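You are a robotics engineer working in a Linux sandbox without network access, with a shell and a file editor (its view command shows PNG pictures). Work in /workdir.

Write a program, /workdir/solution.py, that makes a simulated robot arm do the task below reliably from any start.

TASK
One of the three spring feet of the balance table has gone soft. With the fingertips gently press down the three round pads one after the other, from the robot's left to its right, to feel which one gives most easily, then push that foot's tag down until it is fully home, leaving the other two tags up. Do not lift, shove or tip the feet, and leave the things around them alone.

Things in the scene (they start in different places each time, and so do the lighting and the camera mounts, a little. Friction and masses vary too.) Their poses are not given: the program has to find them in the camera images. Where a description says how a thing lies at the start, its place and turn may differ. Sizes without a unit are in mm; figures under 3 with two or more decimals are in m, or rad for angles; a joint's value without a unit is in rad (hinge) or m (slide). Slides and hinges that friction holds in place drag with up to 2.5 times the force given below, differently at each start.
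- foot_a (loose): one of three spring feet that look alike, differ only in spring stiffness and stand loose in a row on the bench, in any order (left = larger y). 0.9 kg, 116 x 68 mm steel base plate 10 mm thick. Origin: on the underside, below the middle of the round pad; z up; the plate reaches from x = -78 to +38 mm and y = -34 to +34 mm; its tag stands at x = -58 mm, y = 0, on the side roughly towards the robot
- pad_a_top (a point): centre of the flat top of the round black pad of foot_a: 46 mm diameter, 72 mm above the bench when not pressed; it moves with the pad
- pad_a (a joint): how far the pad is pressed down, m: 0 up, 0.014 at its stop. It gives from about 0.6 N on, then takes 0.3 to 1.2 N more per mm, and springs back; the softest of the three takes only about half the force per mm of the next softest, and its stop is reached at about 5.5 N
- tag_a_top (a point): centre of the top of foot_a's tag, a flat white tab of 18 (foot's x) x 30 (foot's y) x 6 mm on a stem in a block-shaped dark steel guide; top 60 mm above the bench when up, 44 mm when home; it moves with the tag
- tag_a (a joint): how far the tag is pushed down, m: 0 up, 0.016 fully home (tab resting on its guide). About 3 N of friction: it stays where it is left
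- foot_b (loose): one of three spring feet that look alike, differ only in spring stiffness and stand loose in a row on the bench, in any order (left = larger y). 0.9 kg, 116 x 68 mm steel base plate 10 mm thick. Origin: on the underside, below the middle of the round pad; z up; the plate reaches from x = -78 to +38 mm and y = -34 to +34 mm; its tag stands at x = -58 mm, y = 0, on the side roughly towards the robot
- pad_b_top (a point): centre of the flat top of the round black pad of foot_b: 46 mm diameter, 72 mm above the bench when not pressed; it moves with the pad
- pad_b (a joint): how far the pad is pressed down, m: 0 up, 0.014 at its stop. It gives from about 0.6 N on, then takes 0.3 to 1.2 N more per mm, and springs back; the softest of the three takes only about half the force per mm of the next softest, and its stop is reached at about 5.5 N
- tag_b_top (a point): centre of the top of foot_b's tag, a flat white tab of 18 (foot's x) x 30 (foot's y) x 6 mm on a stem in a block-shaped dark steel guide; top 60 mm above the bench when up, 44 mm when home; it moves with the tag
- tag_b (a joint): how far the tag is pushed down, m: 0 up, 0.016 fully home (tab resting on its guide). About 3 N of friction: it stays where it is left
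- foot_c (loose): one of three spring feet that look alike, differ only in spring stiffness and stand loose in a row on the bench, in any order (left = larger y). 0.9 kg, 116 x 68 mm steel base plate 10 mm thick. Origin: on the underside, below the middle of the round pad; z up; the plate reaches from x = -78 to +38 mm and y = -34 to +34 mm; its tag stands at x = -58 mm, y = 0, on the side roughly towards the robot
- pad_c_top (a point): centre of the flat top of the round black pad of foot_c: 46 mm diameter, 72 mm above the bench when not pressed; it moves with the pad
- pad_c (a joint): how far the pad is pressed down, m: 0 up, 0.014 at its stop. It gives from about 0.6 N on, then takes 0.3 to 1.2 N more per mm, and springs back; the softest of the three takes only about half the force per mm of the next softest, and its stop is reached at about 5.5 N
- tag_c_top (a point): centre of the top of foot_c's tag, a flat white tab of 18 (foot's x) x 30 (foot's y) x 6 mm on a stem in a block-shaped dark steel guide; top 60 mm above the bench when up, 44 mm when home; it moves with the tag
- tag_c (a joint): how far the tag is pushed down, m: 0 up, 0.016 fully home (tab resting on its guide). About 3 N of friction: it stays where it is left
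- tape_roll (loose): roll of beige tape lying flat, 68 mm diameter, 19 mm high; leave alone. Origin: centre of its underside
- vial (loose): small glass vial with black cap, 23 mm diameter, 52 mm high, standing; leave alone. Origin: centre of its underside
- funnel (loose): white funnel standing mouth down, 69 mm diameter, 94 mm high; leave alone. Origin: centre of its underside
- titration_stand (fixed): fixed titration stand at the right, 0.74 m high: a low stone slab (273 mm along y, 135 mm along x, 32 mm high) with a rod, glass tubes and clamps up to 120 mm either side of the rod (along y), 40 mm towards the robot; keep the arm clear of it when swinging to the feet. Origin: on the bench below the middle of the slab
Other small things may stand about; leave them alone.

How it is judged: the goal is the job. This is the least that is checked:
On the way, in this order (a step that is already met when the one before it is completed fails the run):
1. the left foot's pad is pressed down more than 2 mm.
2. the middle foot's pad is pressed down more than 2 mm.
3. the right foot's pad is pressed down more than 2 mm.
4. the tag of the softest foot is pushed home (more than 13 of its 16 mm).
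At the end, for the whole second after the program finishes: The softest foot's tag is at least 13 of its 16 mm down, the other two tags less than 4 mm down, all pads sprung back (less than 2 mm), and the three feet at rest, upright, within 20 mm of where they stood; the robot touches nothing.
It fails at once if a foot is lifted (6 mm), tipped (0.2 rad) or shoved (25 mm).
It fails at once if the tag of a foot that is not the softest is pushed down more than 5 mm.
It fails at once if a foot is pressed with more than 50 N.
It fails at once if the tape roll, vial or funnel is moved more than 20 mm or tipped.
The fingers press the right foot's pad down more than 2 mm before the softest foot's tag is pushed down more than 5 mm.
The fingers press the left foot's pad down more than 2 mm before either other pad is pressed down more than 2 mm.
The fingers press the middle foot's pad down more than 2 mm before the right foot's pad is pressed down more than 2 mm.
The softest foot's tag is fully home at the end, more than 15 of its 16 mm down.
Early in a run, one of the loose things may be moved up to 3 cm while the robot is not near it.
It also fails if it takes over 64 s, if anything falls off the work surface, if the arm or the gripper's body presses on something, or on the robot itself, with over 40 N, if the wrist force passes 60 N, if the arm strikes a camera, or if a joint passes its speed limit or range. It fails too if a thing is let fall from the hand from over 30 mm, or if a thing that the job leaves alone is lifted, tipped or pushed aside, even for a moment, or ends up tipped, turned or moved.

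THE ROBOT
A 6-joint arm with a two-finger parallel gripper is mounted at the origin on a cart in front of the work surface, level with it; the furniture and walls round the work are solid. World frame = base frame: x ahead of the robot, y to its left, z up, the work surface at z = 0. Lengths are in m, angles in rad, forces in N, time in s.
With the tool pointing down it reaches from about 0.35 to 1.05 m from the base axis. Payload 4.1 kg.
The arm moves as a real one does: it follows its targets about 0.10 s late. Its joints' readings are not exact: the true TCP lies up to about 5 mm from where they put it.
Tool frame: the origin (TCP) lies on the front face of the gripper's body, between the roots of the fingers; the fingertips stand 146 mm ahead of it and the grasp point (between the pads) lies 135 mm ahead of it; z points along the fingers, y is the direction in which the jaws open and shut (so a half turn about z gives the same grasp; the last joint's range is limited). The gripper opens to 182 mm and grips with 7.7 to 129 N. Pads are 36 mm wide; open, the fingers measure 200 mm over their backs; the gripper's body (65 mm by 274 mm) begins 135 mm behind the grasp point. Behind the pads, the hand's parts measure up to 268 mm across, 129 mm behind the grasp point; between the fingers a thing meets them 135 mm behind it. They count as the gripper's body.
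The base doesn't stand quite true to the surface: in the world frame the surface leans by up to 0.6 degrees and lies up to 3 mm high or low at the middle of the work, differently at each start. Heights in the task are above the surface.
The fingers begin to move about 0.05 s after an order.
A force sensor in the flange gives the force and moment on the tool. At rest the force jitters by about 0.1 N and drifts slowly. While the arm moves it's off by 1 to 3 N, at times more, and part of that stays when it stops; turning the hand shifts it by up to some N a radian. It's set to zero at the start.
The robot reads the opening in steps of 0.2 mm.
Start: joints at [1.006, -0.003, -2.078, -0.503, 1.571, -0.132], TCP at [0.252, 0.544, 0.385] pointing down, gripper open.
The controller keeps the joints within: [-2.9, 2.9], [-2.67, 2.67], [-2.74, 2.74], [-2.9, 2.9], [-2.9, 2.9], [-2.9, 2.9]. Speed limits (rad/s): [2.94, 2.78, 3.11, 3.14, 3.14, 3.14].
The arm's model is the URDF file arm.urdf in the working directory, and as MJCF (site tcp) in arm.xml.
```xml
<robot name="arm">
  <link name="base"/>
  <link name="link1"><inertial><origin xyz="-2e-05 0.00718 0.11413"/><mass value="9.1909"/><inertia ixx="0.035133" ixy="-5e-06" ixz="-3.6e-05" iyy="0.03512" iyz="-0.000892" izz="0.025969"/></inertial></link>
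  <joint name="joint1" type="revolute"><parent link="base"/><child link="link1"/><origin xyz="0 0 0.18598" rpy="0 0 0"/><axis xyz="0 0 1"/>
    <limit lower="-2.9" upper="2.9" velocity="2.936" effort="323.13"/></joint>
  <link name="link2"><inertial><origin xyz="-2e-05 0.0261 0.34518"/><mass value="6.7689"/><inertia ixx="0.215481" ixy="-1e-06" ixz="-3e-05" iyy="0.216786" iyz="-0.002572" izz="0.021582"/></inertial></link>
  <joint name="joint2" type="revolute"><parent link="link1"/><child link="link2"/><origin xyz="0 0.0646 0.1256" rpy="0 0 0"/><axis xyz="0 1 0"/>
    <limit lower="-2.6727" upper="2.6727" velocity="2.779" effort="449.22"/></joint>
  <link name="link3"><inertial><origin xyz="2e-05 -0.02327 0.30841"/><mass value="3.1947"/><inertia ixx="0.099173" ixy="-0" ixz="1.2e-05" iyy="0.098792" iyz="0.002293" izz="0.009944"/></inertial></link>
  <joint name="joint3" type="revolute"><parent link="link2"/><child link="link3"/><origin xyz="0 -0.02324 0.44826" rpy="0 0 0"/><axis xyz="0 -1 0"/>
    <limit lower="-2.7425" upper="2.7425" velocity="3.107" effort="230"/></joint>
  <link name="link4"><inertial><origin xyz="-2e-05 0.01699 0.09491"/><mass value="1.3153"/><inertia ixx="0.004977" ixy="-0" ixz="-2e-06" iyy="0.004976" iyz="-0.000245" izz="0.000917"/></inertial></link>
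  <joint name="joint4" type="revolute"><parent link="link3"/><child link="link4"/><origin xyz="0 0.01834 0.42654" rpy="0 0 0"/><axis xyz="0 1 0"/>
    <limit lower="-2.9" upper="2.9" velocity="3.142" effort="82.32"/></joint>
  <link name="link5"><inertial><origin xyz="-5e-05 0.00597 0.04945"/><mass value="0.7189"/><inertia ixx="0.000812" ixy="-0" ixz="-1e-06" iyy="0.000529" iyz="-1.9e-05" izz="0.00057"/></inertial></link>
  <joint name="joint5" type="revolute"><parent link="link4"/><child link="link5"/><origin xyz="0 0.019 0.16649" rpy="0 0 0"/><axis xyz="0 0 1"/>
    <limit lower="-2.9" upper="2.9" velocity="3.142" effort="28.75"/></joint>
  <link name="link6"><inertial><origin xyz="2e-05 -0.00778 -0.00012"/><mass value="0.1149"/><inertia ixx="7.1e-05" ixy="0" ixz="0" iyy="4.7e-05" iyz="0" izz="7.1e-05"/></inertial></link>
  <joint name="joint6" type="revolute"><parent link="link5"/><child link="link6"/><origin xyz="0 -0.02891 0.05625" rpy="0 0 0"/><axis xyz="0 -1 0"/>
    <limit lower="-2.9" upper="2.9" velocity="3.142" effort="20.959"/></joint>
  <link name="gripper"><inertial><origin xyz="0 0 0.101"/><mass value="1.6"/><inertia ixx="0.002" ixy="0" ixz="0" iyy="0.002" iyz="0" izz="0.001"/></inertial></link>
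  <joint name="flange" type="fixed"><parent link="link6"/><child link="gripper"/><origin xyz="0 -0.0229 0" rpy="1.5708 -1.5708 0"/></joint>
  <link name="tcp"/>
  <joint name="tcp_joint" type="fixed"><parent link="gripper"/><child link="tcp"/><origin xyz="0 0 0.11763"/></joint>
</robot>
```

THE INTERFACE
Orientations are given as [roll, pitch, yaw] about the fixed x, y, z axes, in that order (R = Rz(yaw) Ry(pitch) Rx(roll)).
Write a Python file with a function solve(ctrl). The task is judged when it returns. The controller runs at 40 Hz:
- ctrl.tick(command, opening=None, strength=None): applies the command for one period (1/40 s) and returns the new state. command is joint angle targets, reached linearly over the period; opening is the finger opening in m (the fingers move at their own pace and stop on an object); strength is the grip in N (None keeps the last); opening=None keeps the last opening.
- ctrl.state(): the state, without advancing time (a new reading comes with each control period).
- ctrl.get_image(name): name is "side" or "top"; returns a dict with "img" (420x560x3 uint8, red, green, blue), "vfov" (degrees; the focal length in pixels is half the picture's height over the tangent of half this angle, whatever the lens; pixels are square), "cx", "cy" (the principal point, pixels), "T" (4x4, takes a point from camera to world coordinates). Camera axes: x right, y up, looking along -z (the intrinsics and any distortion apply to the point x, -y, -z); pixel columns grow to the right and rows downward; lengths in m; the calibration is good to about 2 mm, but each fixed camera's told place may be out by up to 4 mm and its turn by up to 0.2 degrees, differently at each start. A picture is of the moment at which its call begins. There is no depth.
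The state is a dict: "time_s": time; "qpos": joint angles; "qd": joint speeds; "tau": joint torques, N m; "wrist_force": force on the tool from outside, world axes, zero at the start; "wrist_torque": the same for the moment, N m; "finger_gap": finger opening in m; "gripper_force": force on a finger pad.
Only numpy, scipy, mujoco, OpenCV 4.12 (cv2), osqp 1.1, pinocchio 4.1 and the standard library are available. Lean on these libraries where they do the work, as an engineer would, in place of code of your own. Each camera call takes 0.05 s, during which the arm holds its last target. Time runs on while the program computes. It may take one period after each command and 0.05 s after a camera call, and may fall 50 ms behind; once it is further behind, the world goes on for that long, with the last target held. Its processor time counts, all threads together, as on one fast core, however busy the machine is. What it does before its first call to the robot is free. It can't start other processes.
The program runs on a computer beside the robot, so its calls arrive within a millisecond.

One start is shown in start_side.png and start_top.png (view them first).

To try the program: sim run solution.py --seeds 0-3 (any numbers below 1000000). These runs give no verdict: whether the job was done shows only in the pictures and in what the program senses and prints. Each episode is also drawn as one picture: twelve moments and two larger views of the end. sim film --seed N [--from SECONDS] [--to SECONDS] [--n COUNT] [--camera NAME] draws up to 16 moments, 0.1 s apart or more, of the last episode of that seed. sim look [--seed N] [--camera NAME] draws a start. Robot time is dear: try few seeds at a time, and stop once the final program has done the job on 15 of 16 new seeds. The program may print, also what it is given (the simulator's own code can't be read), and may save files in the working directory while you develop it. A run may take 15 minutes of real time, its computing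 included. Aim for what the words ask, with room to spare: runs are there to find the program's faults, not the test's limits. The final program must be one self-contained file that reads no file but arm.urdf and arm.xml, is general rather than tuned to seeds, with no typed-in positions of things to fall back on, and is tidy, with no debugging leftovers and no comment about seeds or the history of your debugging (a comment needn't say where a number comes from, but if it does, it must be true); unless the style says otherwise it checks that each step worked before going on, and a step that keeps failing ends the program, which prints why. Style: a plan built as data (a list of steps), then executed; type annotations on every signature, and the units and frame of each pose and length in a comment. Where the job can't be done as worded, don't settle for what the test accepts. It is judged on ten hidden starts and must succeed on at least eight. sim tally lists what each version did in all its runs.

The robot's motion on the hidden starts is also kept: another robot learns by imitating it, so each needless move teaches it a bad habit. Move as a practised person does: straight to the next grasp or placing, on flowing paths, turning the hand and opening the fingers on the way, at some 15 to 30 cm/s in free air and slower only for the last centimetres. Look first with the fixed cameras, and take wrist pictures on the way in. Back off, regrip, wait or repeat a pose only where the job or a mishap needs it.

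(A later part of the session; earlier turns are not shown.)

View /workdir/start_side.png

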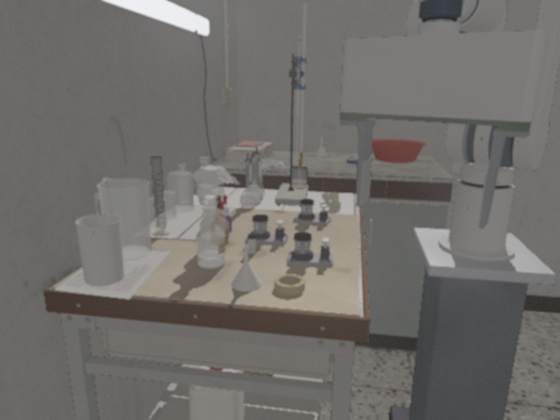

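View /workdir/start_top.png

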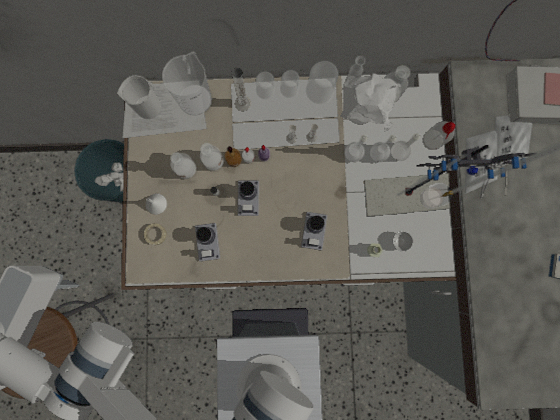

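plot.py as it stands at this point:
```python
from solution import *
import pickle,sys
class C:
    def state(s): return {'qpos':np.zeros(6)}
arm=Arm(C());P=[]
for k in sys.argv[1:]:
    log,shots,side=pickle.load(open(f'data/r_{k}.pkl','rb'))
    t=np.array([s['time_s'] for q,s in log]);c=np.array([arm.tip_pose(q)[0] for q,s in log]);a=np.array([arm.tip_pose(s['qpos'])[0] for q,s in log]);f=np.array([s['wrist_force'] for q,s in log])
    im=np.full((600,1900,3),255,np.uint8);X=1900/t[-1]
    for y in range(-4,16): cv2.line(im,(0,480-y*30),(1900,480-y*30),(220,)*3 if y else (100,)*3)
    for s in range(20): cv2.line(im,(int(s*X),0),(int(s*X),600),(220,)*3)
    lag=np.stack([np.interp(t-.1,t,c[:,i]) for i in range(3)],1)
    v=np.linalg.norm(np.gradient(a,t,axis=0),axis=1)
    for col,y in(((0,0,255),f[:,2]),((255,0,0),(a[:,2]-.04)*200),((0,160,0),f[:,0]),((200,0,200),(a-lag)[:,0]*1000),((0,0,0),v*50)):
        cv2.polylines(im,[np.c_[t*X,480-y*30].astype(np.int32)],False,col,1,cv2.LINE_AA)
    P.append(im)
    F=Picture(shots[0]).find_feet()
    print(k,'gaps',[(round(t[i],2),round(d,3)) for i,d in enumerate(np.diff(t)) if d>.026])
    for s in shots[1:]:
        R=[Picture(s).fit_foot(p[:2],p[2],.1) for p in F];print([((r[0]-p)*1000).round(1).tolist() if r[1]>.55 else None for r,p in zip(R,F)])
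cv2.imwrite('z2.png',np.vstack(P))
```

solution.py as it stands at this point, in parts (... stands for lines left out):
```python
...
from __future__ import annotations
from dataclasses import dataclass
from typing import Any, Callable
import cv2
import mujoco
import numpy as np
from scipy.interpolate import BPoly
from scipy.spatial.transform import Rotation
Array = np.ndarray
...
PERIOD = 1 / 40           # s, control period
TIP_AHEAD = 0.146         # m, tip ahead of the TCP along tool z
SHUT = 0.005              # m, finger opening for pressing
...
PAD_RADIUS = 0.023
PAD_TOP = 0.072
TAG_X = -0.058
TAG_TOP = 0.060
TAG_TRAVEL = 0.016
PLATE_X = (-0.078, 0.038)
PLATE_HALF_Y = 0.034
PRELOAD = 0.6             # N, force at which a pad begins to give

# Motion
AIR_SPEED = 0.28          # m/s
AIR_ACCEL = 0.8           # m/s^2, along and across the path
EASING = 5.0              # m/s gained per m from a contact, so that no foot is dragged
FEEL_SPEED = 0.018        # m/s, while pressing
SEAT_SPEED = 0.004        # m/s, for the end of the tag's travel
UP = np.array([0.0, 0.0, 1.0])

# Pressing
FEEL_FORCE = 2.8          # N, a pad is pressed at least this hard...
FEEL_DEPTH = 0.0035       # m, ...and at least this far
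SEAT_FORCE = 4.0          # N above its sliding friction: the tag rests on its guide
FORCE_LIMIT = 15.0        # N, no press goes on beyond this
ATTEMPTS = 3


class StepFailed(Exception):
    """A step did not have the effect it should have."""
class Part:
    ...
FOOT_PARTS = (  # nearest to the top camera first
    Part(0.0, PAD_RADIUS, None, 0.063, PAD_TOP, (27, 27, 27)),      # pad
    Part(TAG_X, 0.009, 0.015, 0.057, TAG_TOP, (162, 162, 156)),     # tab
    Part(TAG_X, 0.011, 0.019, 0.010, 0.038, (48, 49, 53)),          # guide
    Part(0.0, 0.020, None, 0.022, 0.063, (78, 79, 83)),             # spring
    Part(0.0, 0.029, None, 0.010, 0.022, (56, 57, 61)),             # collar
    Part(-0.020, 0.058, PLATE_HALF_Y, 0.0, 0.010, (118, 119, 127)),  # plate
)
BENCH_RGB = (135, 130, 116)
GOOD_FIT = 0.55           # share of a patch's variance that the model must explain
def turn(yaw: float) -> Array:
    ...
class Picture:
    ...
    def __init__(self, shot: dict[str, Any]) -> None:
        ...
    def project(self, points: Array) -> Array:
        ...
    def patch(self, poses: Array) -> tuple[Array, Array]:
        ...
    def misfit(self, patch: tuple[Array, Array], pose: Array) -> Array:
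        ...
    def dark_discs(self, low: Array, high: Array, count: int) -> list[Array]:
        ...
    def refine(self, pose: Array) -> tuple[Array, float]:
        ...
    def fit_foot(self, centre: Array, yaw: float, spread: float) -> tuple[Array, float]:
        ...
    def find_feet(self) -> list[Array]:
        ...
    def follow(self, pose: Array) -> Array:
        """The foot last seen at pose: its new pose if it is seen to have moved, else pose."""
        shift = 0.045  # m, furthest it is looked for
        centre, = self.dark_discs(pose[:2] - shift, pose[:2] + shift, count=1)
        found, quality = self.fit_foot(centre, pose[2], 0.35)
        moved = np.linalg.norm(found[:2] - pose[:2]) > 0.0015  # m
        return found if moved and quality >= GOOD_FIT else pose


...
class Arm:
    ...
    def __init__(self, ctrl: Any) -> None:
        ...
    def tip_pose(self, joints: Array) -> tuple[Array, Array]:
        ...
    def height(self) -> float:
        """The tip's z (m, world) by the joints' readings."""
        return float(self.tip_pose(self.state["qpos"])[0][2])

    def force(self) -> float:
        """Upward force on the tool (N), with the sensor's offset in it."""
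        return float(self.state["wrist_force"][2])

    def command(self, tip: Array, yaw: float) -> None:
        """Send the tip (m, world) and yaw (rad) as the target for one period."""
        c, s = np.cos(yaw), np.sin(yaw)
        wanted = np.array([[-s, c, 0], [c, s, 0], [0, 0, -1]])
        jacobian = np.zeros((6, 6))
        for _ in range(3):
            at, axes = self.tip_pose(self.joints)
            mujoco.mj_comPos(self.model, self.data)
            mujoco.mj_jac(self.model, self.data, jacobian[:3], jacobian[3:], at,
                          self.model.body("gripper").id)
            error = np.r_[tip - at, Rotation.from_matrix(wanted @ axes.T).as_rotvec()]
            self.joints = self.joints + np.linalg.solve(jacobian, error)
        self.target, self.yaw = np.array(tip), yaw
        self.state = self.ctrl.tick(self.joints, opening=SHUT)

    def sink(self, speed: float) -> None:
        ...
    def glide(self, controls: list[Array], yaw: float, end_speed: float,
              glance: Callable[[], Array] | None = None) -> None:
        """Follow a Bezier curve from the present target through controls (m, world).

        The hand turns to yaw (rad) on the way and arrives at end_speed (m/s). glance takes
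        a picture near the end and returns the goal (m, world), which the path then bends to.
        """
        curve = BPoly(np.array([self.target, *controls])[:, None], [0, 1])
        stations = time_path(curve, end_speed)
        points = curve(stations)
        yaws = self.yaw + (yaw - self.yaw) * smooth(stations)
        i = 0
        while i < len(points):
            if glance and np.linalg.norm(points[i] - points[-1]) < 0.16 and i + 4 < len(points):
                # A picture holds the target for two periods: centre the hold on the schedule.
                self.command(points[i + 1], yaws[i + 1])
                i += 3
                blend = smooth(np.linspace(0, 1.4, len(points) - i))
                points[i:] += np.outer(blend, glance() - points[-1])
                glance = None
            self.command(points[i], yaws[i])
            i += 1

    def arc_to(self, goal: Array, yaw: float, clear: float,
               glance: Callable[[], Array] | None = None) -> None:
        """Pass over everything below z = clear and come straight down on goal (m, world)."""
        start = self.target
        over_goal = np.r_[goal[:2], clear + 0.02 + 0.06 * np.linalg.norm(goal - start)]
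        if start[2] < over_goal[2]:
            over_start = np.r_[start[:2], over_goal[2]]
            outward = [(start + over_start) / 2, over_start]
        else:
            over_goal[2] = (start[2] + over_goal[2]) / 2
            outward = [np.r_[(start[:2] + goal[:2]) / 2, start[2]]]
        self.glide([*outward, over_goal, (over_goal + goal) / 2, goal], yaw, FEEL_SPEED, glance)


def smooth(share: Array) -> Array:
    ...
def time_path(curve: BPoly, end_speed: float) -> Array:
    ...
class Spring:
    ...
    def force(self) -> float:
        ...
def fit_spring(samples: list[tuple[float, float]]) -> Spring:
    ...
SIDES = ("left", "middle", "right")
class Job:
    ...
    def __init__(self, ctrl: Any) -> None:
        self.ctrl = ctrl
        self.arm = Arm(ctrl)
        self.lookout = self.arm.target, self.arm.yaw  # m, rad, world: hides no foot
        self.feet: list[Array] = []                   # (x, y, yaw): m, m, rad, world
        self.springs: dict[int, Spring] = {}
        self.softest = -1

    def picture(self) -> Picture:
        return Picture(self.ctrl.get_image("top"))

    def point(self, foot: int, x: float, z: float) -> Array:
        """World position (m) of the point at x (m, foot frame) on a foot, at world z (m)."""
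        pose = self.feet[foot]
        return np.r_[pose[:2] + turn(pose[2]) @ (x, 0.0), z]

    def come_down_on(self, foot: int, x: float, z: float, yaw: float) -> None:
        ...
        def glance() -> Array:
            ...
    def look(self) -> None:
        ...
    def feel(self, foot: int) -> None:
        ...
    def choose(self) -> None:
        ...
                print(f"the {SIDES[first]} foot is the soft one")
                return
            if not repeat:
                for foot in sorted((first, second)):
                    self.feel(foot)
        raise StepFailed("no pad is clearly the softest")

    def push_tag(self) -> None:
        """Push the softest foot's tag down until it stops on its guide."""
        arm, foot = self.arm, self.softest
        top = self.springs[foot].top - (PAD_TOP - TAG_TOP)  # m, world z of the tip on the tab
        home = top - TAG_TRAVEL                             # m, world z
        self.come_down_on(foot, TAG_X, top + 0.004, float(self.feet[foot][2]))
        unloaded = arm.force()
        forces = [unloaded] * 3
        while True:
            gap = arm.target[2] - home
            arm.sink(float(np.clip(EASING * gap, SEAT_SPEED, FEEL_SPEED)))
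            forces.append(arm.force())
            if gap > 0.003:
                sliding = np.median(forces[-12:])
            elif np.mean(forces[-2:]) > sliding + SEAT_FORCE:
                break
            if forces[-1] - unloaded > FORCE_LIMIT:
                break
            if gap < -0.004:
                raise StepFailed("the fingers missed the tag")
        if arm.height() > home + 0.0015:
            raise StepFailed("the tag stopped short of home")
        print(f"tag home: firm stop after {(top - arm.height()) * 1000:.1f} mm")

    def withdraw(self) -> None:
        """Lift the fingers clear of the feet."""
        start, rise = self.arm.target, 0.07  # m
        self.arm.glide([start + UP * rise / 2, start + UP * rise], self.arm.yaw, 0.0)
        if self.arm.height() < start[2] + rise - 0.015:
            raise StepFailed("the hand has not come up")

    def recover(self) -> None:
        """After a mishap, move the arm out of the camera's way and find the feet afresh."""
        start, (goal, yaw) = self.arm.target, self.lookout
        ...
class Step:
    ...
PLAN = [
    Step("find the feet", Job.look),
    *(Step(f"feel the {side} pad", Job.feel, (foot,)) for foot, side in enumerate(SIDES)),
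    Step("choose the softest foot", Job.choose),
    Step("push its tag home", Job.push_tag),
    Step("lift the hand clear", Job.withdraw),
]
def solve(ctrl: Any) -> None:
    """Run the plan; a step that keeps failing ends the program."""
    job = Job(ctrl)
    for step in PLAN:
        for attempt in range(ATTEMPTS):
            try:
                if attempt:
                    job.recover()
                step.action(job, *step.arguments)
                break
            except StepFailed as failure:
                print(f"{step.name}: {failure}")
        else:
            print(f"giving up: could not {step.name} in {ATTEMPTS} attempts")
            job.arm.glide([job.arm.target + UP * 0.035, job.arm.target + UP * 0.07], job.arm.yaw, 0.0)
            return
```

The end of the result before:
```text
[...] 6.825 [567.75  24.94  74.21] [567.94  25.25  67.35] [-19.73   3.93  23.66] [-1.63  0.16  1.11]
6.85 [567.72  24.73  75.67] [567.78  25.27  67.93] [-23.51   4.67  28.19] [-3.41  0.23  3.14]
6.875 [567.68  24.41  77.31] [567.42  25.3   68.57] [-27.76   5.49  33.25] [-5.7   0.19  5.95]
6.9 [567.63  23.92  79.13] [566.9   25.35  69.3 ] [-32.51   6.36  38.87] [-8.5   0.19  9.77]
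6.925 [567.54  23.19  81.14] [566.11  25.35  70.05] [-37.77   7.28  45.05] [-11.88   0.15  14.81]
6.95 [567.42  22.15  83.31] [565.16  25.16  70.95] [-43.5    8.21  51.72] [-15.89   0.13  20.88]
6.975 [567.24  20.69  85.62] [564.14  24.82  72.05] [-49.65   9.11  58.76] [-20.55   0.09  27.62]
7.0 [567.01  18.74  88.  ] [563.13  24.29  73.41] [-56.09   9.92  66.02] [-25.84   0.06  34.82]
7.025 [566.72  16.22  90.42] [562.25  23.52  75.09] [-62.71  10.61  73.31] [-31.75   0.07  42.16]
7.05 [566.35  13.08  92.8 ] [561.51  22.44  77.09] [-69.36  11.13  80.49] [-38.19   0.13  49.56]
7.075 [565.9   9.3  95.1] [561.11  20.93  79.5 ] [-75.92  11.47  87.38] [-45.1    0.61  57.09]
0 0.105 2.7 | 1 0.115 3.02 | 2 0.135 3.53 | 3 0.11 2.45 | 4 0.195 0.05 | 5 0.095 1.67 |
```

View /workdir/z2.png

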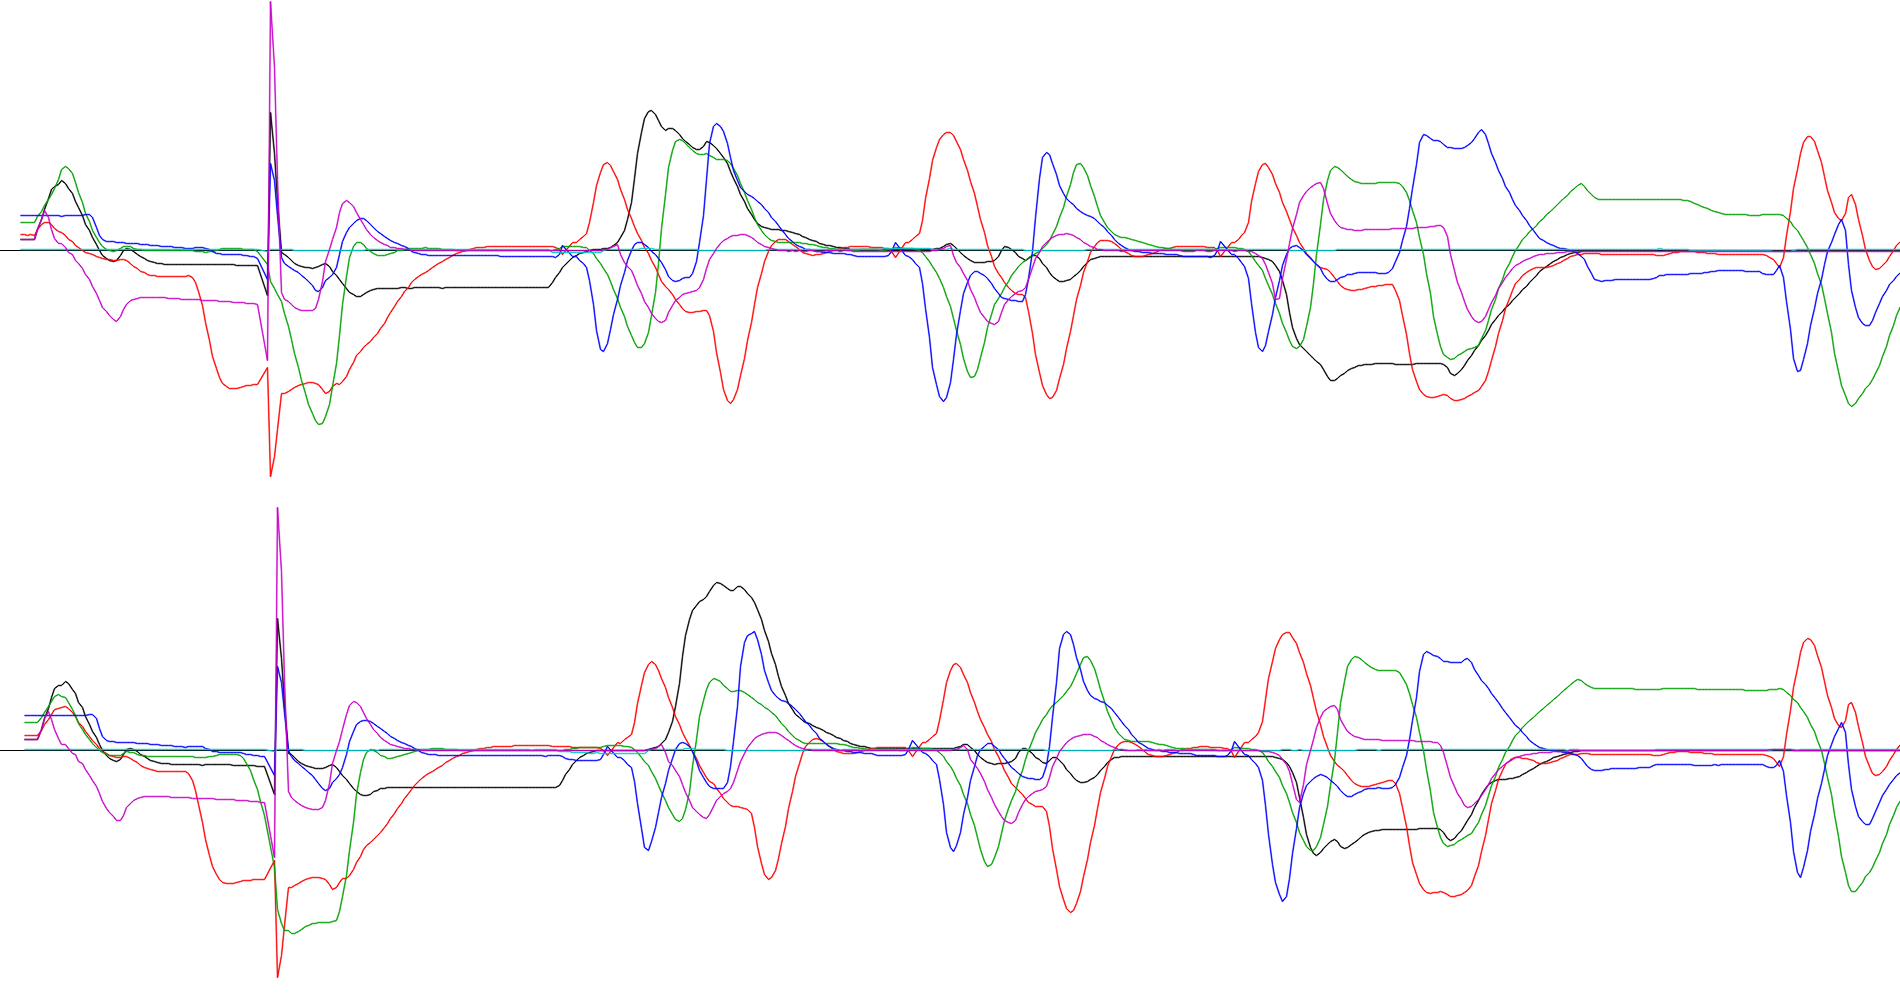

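```bash
cd /workdir; python - <<'E'
s=open('solution.py').read()
s=s.replace('''            outward = [(start + over_start) / 2, over_start]
''','''            # The elbow sticks as it reverses and draws the tip inward: lean out against that.
            lean = LIFT_LEAN * (over_goal[2] - start[2]) * start[:2] / np.linalg.norm(start[:2])
            leaving = [(start + over_start + np.r_[lean, 0.0]) / 2, over_start]
''').replace("outward = [np.r_","leaving = [np.r_").replace("[*outward,","[*leaving,")
s=s.replace("SEAT_SPEED = 0.004 ","SEAT_SPEED = 0.003 ").replace("UP = np.array","LIFT_LEAN = 0.3           # m outward per m of rise, on leaving a pad\nUP = np.array")
open('solution.py','w').write(s)
E
cat > stats.py <<'E'
from solution import *
import pickle,sys,re
np.set_printoptions(precision=1,suppress=True,linewidth=170)
class C:
    def state(s): return {'qpos':np.zeros(6)}
arm=Arm(C());T=[]
for k in sys.argv[1:]:
    log,shots,side=pickle.load(open(f'data/r_{k}.pkl','rb'))
    t=np.array([s['time_s'] for q,s in log]);a=np.array([arm.tip_pose(s['qpos'])[0] for q,s in log]);f=np.array([s['wrist_force'] for q,s in log])
    G=[i for i,d in enumerate(np.diff(t)) if d>.026];out=[]
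    for i in G[1:4]:
        j=i+np.argmax(a[i:,2]>a[i,2]+.0053);out.append((a[j,:2]-a[i,:2])*1000)
    F=Picture(shots[0]).find_feet();mv=np.zeros(3)
    for s in shots[1:]:
        for i,p in enumerate(F):
            r=Picture(s).fit_foot(p[:2],p[2],.1)
            if r[1]>.65: mv[i]=np.linalg.norm(r[0][:2]-p[:2])*1000
    lo=a[:,2].argmin();j=lo
    while f[j-1,2]>2.2 or j>lo-8: j-=1
    print(k,'slide',*out,'foot moved',mv,'pad peaks',np.array([f[i-4:i+4,2].max() for i in G[1:4]]),'tag travel %.1f fric %.1f'%(((a[j,2]+a[j-1,2])/2-a[lo,2])*1000,np.median(f[j:lo,2])),'gaps',len(G),'%.3f'%np.diff(t).max())
    T.append(cv2.resize(side['img'][175:285,215:355,::-1],None,fx=3.4,fy=3.4,interpolation=cv2.INTER_CUBIC))
while len(T)%4:T.append(T[0]*0)
cv2.imwrite('z3.png',np.vstack([np.hstack(T[i:i+4]) for i in range(0,len(T),4)]))
E
cat solution.py harness.txt > dev.py; python stats.py 373204 386547; sim run dev.py --seeds 2-5 | tee out.txt; python stats.py $(awk '$1=="log"{print $2}' out.txt)
```

View /workdir/z3.png

```text
373204 slide [-3.9  0.1] [-4.7 -1. ] [-3.8  1.4] foot moved [1.  1.6 0. ] pad peaks [4.  7.3 4.9] tag travel 16.2 fric 5.5 gaps 4 0.075
386547 slide [-2.9 -0.4] [-3.9 -0.8] [-3.4  1.1] foot moved [0.  0.1 0. ] pad peaks [4.2 5.  7. ] tag travel 16.3 fric 6.2 gaps 4 0.075
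seed 2: ran (14.3 s, 0.1 s of it while the program computed)
  peaks (forces smoothed over 0.04 s; joint_speed as a share of its limit): {'wrist_N': 15.57, 'joint_speed': 0.3}
  printed:
    left pad: 0.70 N/mm, pressed 5.6 mm
    middle pad: 1.04 N/mm, pressed 5.3 mm
    right pad: 0.30 N/mm, pressed 8.7 mm
    the right foot is the soft one
    tag home: firm stop after 15.8 mm
    log 357281
seed 3: ran (16.02 s, 0.12 s of it while the program computed)
  peaks (forces smoothed over 0.04 s; joint_speed as a share of its limit): {'wrist_N': 14.76, 'joint_speed': 0.29}
  printed:
    left pad: 0.35 N/mm, pressed 7.7 mm
    middle pad: 0.72 N/mm, pressed 5.2 mm
    right pad: 1.10 N/mm, pressed 5.2 mm
    the left foot is the soft one
    tag home: firm stop after 16.9 mm
    log 361442
seed 4: ran (14.27 s, 0.12 s of it while the program computed)
  peaks (forces smoothed over 0.04 s; joint_speed as a share of its limit): {'wrist_N': 12.43, 'joint_speed': 0.28}
  printed:
    left pad: 0.58 N/mm, pressed 5.2 mm
    middle pad: 1.14 N/mm, pressed 5.5 mm
    right pad: 0.38 N/mm, pressed 8.2 mm
    the right foot is the soft one
    tag home: firm stop after 15.7 mm
    log 385026
seed 5: ran (14.68 s, 0.16 s of it while the program computed)
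  peaks (forces smoothed over 0.04 s; joint_speed as a share of its limit): {'wrist_N': 15.0, 'joint_speed': 0.31}
  printed:
    left pad: 0.98 N/mm, pressed 5.1 mm
    middle pad: 0.34 N/mm, pressed 7.7 mm
    right pad: 0.70 N/mm, pressed 5.4 mm
    the middle foot is the soft one
    tag home: firm stop after 15.8 mm
    log 351047
seed 2 drawn, picture: /workdir/pics/film_28_2.png
seed 3 drawn, picture: /workdir/pics/film_28_3.png
seed 4 drawn, picture: /workdir/pics/film_28_4.png
seed 5 drawn, picture: /workdir/pics/film_28_5.png
4 run
357281 slide [-4.3  0.4] [-3.7 -2.2] [-4.6  1.4] foot moved [1.5 3.9 2.6] pad peaks [5.1 7.  4.3] tag travel 16.2 fric 7.9 gaps 4 0.075
361442 slide [-4.2 -0.5] [-3.3 -0.9] [-5.   2.5] foot moved [2.4 3.6 0. ] pad peaks [3.8 4.4 6.6] tag travel 16.1 fric 7.3 gaps 4 0.075
385026 slide [-4.7  0.8] [-2.9 -1.2] [-5.1  1.5] foot moved [3.8 3.4 0. ] pad peaks [4.8 7.3 4.7] tag travel 16.1 fric 3.5 gaps 4 0.075
351047 slide [-5.8 -0.2] [-3.8  0.1] [-3.6  1.6] foot moved [4.1 0.  0. ] pad peaks [6.6 3.9 5.1] tag travel 16.3 fric 4.4 gaps 4 0.075
```

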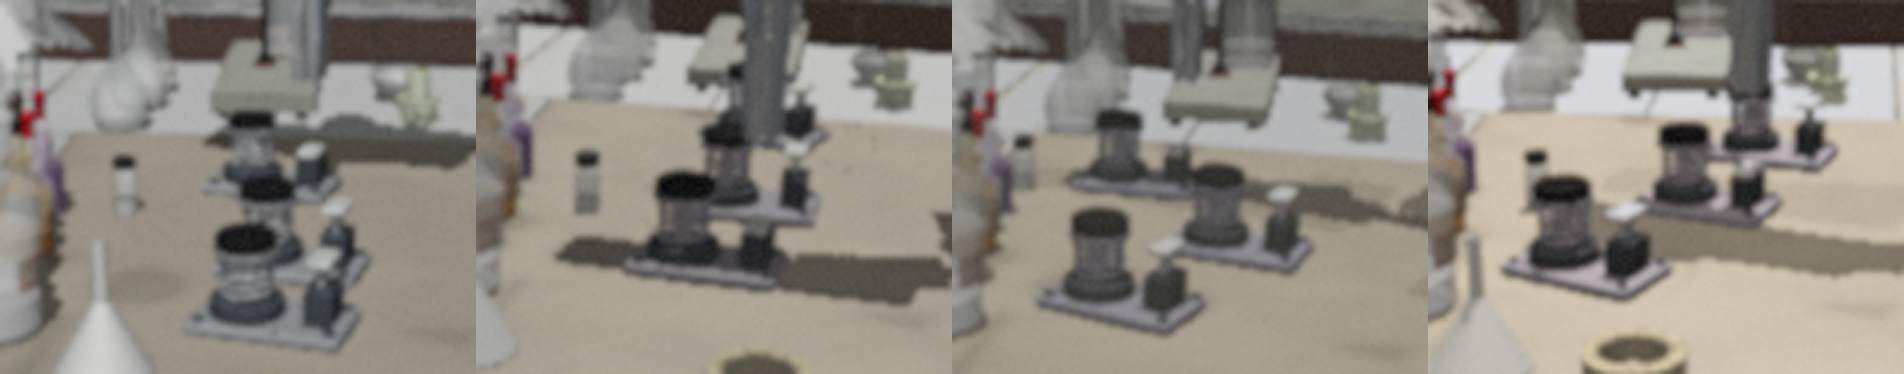

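```bash
cd /workdir; python - <<'E'
s=open('solution.py').read()
a=s.index("            # The elbow sticks");b=s.index("        else:\n            over_goal[2]")
s=s[:a]+"            leaving = [start + (over_start - start) * share for share in (0.4, 0.75, 1.0)]\n"+s[b:]
s=s.replace("LIFT_LEAN = 0.3           # m outward per m of rise, on leaving a pad\n","")
s=s.replace('''    def command(self, tip: Array, yaw: float) -> None:
        """Send the tip (m, world) and yaw (rad) as the target for one period."""''','''    def command(self, tip: Array, yaw: float, wrist_lag: float = 0.0) -> None:
        """Send tip (m, world) and yaw (rad) for one period, joint 4 held back by wrist_lag (rad)."""''')
s=s.replace("self.ctrl.tick(self.joints, opening=SHUT)","self.ctrl.tick(self.joints - (0, 0, 0, wrist_lag, 0, 0), opening=SHUT)")
s=s.replace('''        i = 0
        while i''','''        # At the start of a lift the elbow sticks, and the wrist would swing the tip inward,
        # dragging the foot along: the wrist is held back over the first centimetres of rise.
        rise = np.maximum.accumulate(points[:, 2] - self.target[2])  # m
        lags = np.interp(rise, [0.0, 0.013, 0.03], [0.0, 0.012, 0.0])  # rad
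        i = 0
        while i''')
s=s.replace("self.command(points[i], yaws[i])","self.command(points[i], yaws[i], lags[i])")
open('solution.py','w').write(s)
E
cat solution.py harness.txt > dev.py; sim run dev.py --seeds 2-4 | tee out.txt; K=$(awk '$1=="log"{print $2}' out.txt); python stats.py $K; python plot.py $K >/dev/null
```

View /workdir/z2.png

```text
seed 2: ran (14.15 s, 0.1 s of it while the program computed)
  peaks (forces smoothed over 0.04 s; joint_speed as a share of its limit): {'wrist_N': 14.72, 'joint_speed': 0.3}
  printed:
    left pad: 0.70 N/mm, pressed 5.6 mm
    middle pad: 1.03 N/mm, pressed 5.3 mm
    right pad: 0.36 N/mm, pressed 7.9 mm
    the right foot is the soft one
    tag home: firm stop after 15.1 mm
    log 357281
seed 3: ran (16.2 s, 0.12 s of it while the program computed)
  peaks (forces smoothed over 0.04 s; joint_speed as a share of its limit): {'wrist_N': 14.81, 'joint_speed': 0.29}
  printed:
    left pad: 0.35 N/mm, pressed 7.7 mm
    middle pad: 0.69 N/mm, pressed 5.3 mm
    right pad: 1.17 N/mm, pressed 5.4 mm
    the left foot is the soft one
    tag home: firm stop after 16.8 mm
    log 361442
seed 4: ran (14.4 s, 0.12 s of it while the program computed)
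  peaks (forces smoothed over 0.04 s; joint_speed as a share of its limit): {'wrist_N': 12.98, 'joint_speed': 0.28}
  printed:
    left pad: 0.58 N/mm, pressed 5.2 mm
    middle pad: 1.12 N/mm, pressed 5.5 mm
    right pad: 0.40 N/mm, pressed 7.7 mm
    the right foot is the soft one
    tag home: firm stop after 15.9 mm
    log 385026
seed 2 drawn, picture: /workdir/pics/film_31_2.png
seed 3 drawn, picture: /workdir/pics/film_31_3.png
seed 4 drawn, picture: /workdir/pics/film_31_4.png
3 run
357281 slide [-1.   1.2] [-1.  -0.1] [-0.6  0.2] foot moved [1.8 0.6 2.5] pad peaks [5.1 6.8 4.1] tag travel 16.3 fric 7.9 gaps 4 0.075
361442 slide [-0.4  0. ] [-0.6  0. ] [-1.2  0.6] foot moved [0.2 0.2 0.1] pad peaks [3.8 4.4 7.3] tag travel 16.0 fric 7.3 gaps 4 0.075
385026 slide [-0.4  1.5] [-1.1  0. ] [-0.7  0.2] foot moved [1.7 0.6 0. ] pad peaks [4.8 7.2 4.1] tag travel 16.1 fric 3.6 gaps 4 0.075
```

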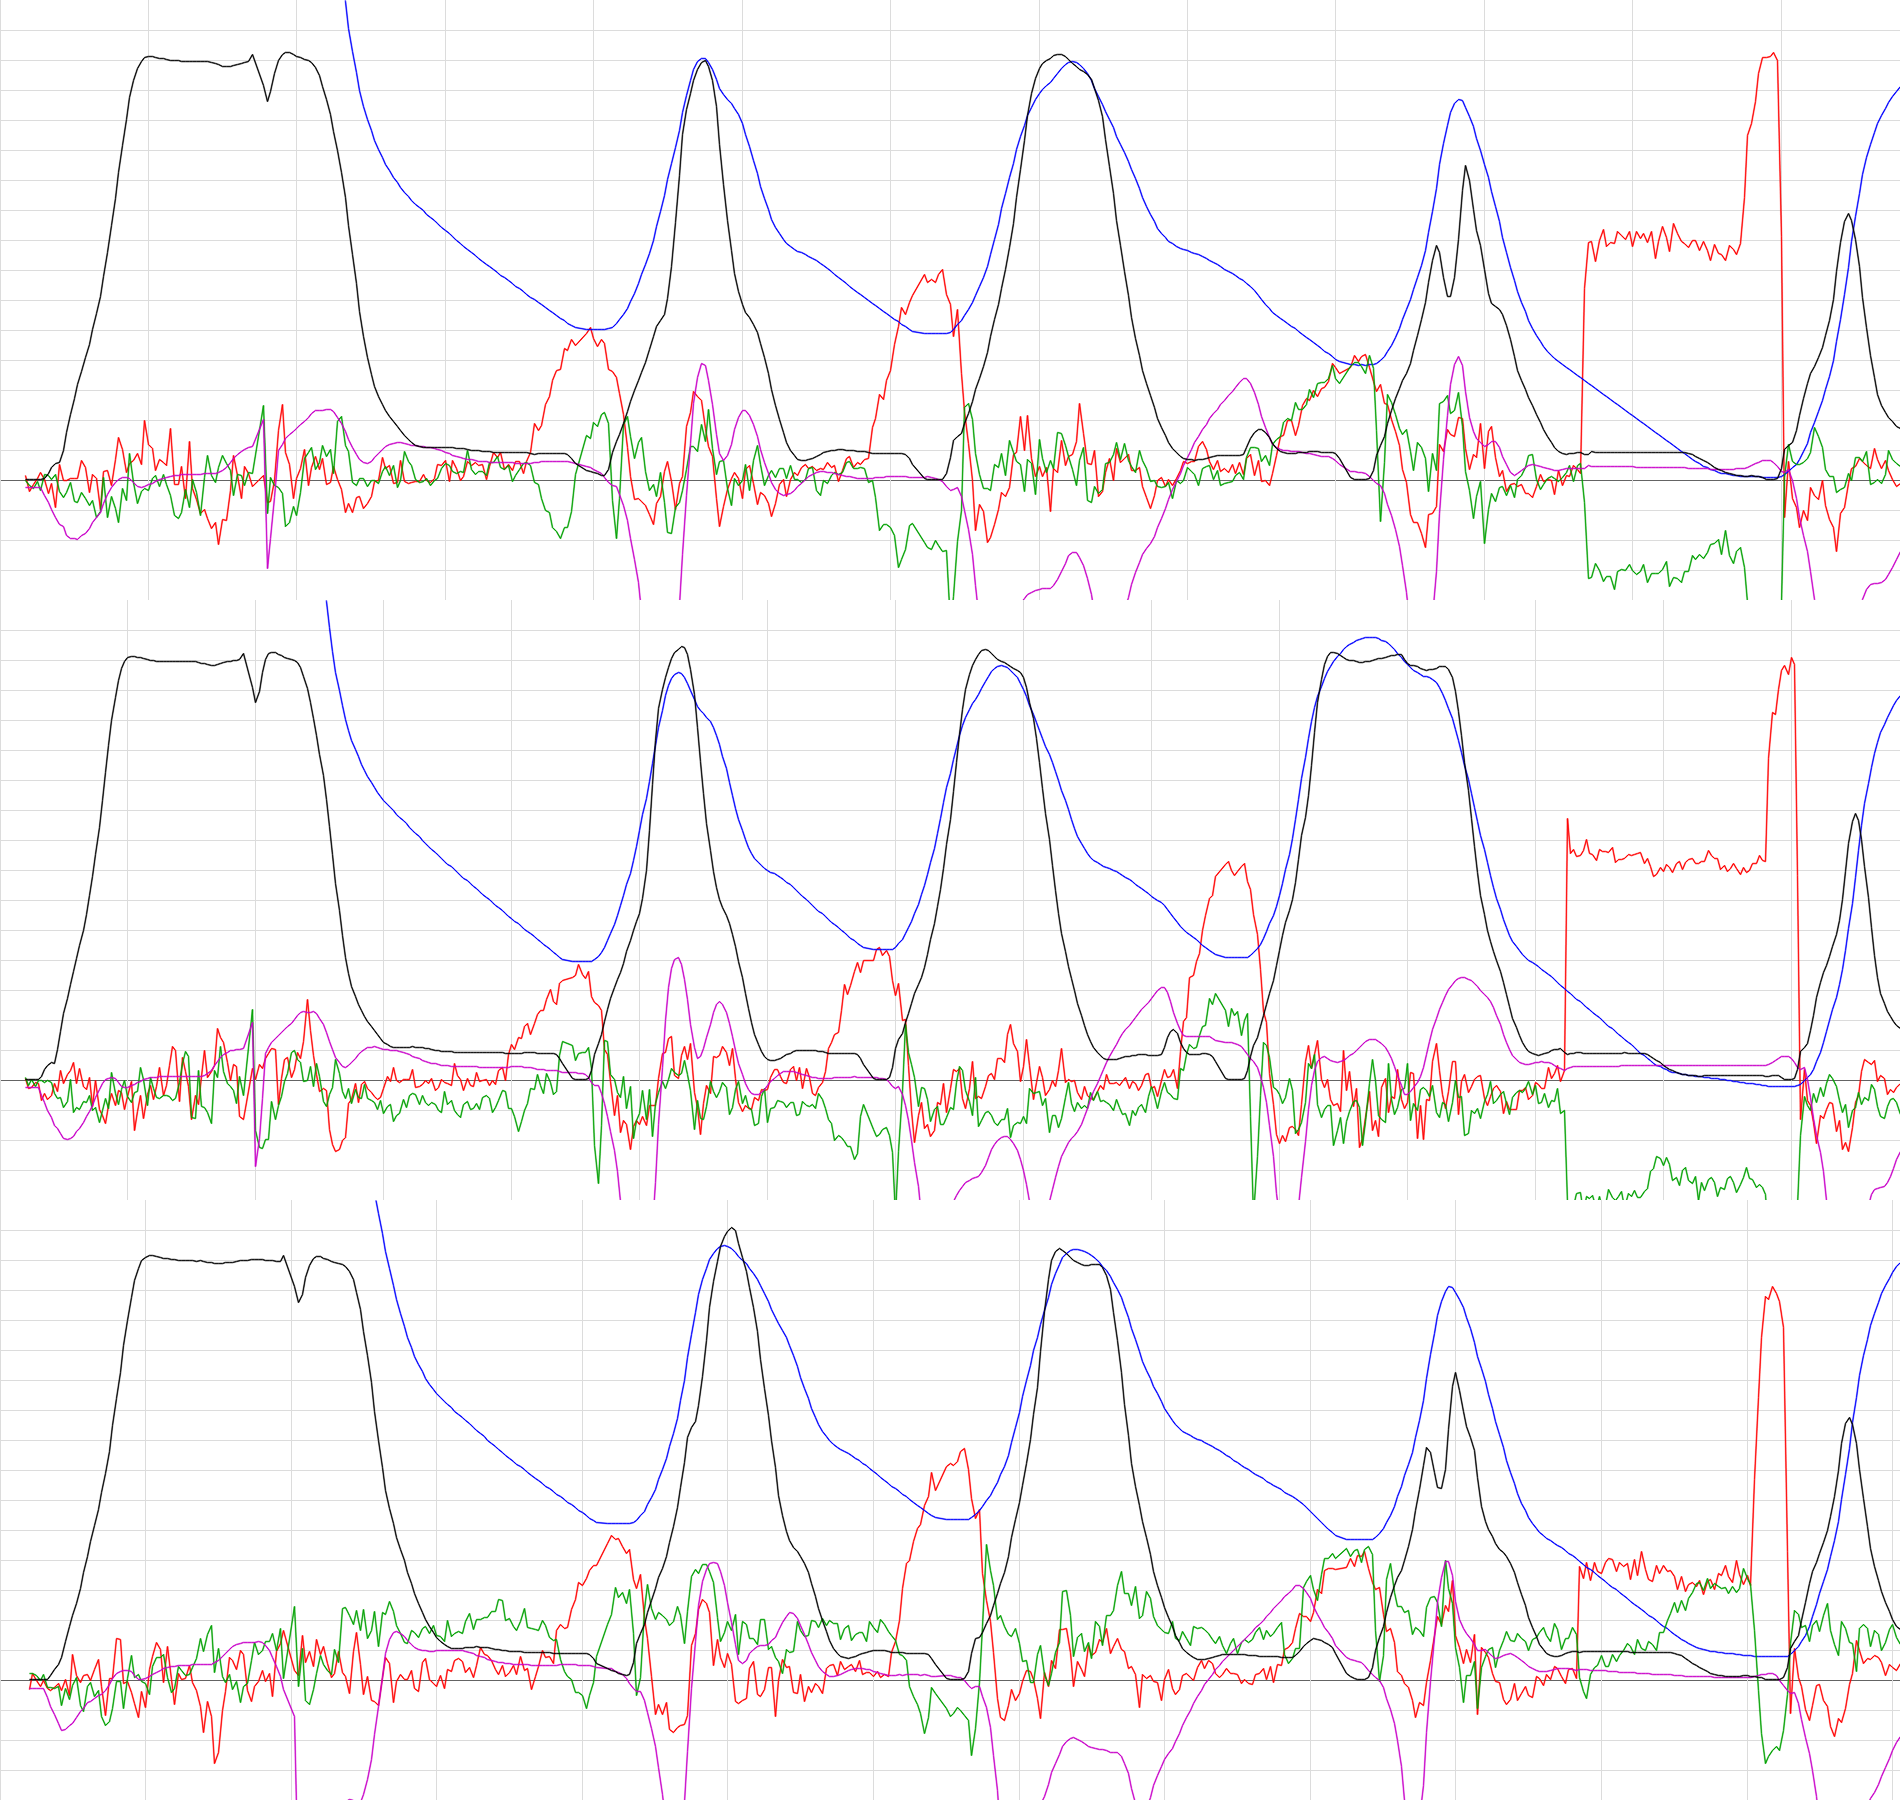

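```bash
cd /workdir; python - <<'E'
from solution import *
import pickle
np.set_printoptions(precision=2,suppress=True)
log,shots,side=pickle.load(open('data/r_357281.pkl','rb'))
F=Picture(shots[0]).find_feet()
for s in shots[1:]:
    P=Picture(s);print([(((r:=P.fit_foot(p[:2],p[2],.35))[0]-p)*1000,round(r[1],2)) for p in F])
cv2.imwrite('z1.png',np.hstack([cv2.resize(s['img'][160:270,170:330,::-1],None,fx=2.4,fy=2.4,interpolation=cv2.INTER_CUBIC) for s in shots]))
E
```

View /workdir/z1.png

```text
[(array([-0.13,  0.18,  4.45]), 0.68), (array([-0.04,  0.55,  1.82]), 0.65), (array([0.05, 0.02, 2.27]), 0.76)]
[(array([1.  , 1.64, 3.32]), 0.36), (array([ 0.42,  1.74, 17.98]), 0.65), (array([ 0.01, -0.05, -0.29]), 0.74)]
[(array([ 0.51,  4.19, 47.99]), 0.77), (array([  0.03,  -1.19, -90.21]), 0.26), (array([-0.15,  2.47, 31.65]), 0.69)]
[(array([ 0.06,  1.75, 17.74]), 0.72), (array([0.6 , 0.06, 1.41]), 0.73), (array([   5.72,   -5.22, -321.92]), 0.04)]
```

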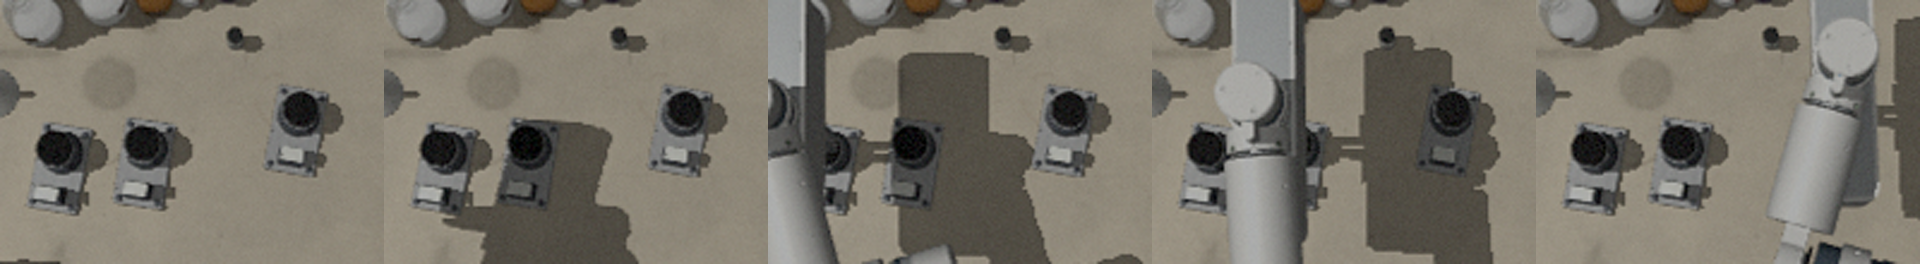

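```bash
cd /workdir; python - <<'E'
s=open('solution.py').read()
s=s.replace("> 0.0015  # m\n","> 0.005  # m, more than shadows make out\n")
a=s.index("    def push_tag");b=s.index("    def withdraw")
s=s[:a]+'''    def push_tag(self) -> None:
        """Push the softest foot's tag down until it stops on its guide."""
        arm, foot = self.arm, self.softest
        top = self.springs[foot].top - (PAD_TOP - TAG_TOP)  # m, world z of the tip on the tab
        self.come_down_on(foot, TAG_X, top + 0.004, float(self.feet[foot][2]))
        forces = [arm.force()] * 2  # N
        sliding = forces[0]         # N, reading while the tag slides
        touched = False
        while True:
            to_go = arm.target[2] - (top - TAG_TRAVEL)  # m
            arm.sink(float(np.clip(EASING * to_go, SEAT_SPEED, FEEL_SPEED)))
            forces.append(arm.force())
            if not touched and abs(arm.height() - top) < 0.003:
                touched = forces[-1] > np.median(forces) + TOUCH_FORCE
                top = arm.height() if touched else top
            if to_go > 0.003:
                sliding = np.median(forces[-12:])
            elif np.mean(forces[-2:]) > sliding + SEAT_FORCE:
                break
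            if forces[-1] - forces[0] > FORCE_LIMIT:
                break
            if to_go < -0.004:
                raise StepFailed("the fingers missed the tag")
        travel = top - arm.height()  # m
        if travel < TAG_TRAVEL - 0.001:
            raise StepFailed("the tag stopped short of home")
        print(f"tag home: firm stop after {travel * 1000:.1f} mm")

'''+s[b:]
s=s.replace("SEAT_FORCE = 4.0 ","TOUCH_FORCE = 2.0         # N, the fingers have met the tag\nSEAT_FORCE = 4.0 ")
s=s.replace('''        start, rise = self.arm.target, 0.07  # m
        self.arm.glide([start + UP * rise / 2, start + UP * rise], self.arm.yaw, 0.0)
        if self.arm.height() < start[2] + rise - 0.015:
''','''        self.arm.rise(CLEAR_RISE)
        if self.arm.height() < self.arm.target[2] - 0.015:
''')
s=s.replace("            job.arm.glide([job.arm.target + UP * 0.035, job.arm.target + UP * 0.07], job.arm.yaw, 0.0)","            job.arm.rise(CLEAR_RISE)")
s=s.replace('''    def arc_to(''','''    def rise(self, height: float) -> None:
        """Move straight up by height (m) and stop."""
        self.glide([self.target + UP * height / 2, self.target + UP * height], self.yaw, 0.0)

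    def arc_to(''')
s=s.replace("UP = np.array","CLEAR_RISE = 0.07         # m, lift that leaves the fingers above every foot\nUP = np.array")
s=s.replace('''    def picture(self) -> Picture:
''','''    def picture(self) -> Picture:
        """A fresh picture from the top camera."""
''')
open('solution.py','w').write(s)
h=open('harness.txt').read()
# A: first picture 3 cm off (as if the feet were moved after the look)
open('fa.py','w').write(s+h.replace("s.shots.append(r); return r","s.shots.append(r)\n        if len(s.shots)==1:\n            r=dict(r); r['T']=np.array(r['T']); r['T'][:2,3]+=(-0.025,0.017)\n        return r"))
# B: aim the first tag push beside the tab, and the first press of the middle pad beside the pad
open('fb.py','w').write(s+h+'''
_c=Job.come_down_on; _seen=set()
def _bad(self,foot,x,z,yaw):
    key='tag' if x else foot
    if key in('tag',1) and key not in _seen:
        _seen.add(key); x=x-0.032 if x else 0.042
    _c(self,foot,x,z,yaw)
Job.come_down_on=_bad
''')
E
sim run fa.py --seeds 6; sim run fb.py --seeds 7
```

```text
seed 6: ran (14.47 s, 0.1 s of it while the program computed)
  peaks (forces smoothed over 0.04 s; joint_speed as a share of its limit): {'wrist_N': 15.51, 'joint_speed': 0.32}
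  printed:
    left pad: 1.03 N/mm, pressed 5.2 mm
    middle pad: 0.36 N/mm, pressed 7.4 mm
    right pad: 0.65 N/mm, pressed 5.4 mm
    the middle foot is the soft one
    tag home: firm stop after 15.8 mm
    log 369403
seed 6 drawn, picture: /workdir/pics/film_32_6.png
1 run
seed 7: ran (30.78 s, 0.26 s of it while the program computed)
  peaks (forces smoothed over 0.04 s; joint_speed as a share of its limit): {'wrist_N': 14.77, 'joint_speed': 0.32}
  printed:
    left pad: 0.33 N/mm, pressed 8.0 mm
    feel the middle pad: felt no spring at the middle pad
    middle pad: 0.99 N/mm, pressed 5.1 mm
    right pad: 0.80 N/mm, pressed 5.4 mm
    the left foot is the soft one
    push its tag home: the fingers missed the tag
    tag home: firm stop after 15.8 mm
    log 370645
seed 7 drawn, picture: /workdir/pics/film_33_7.png
1 run
```

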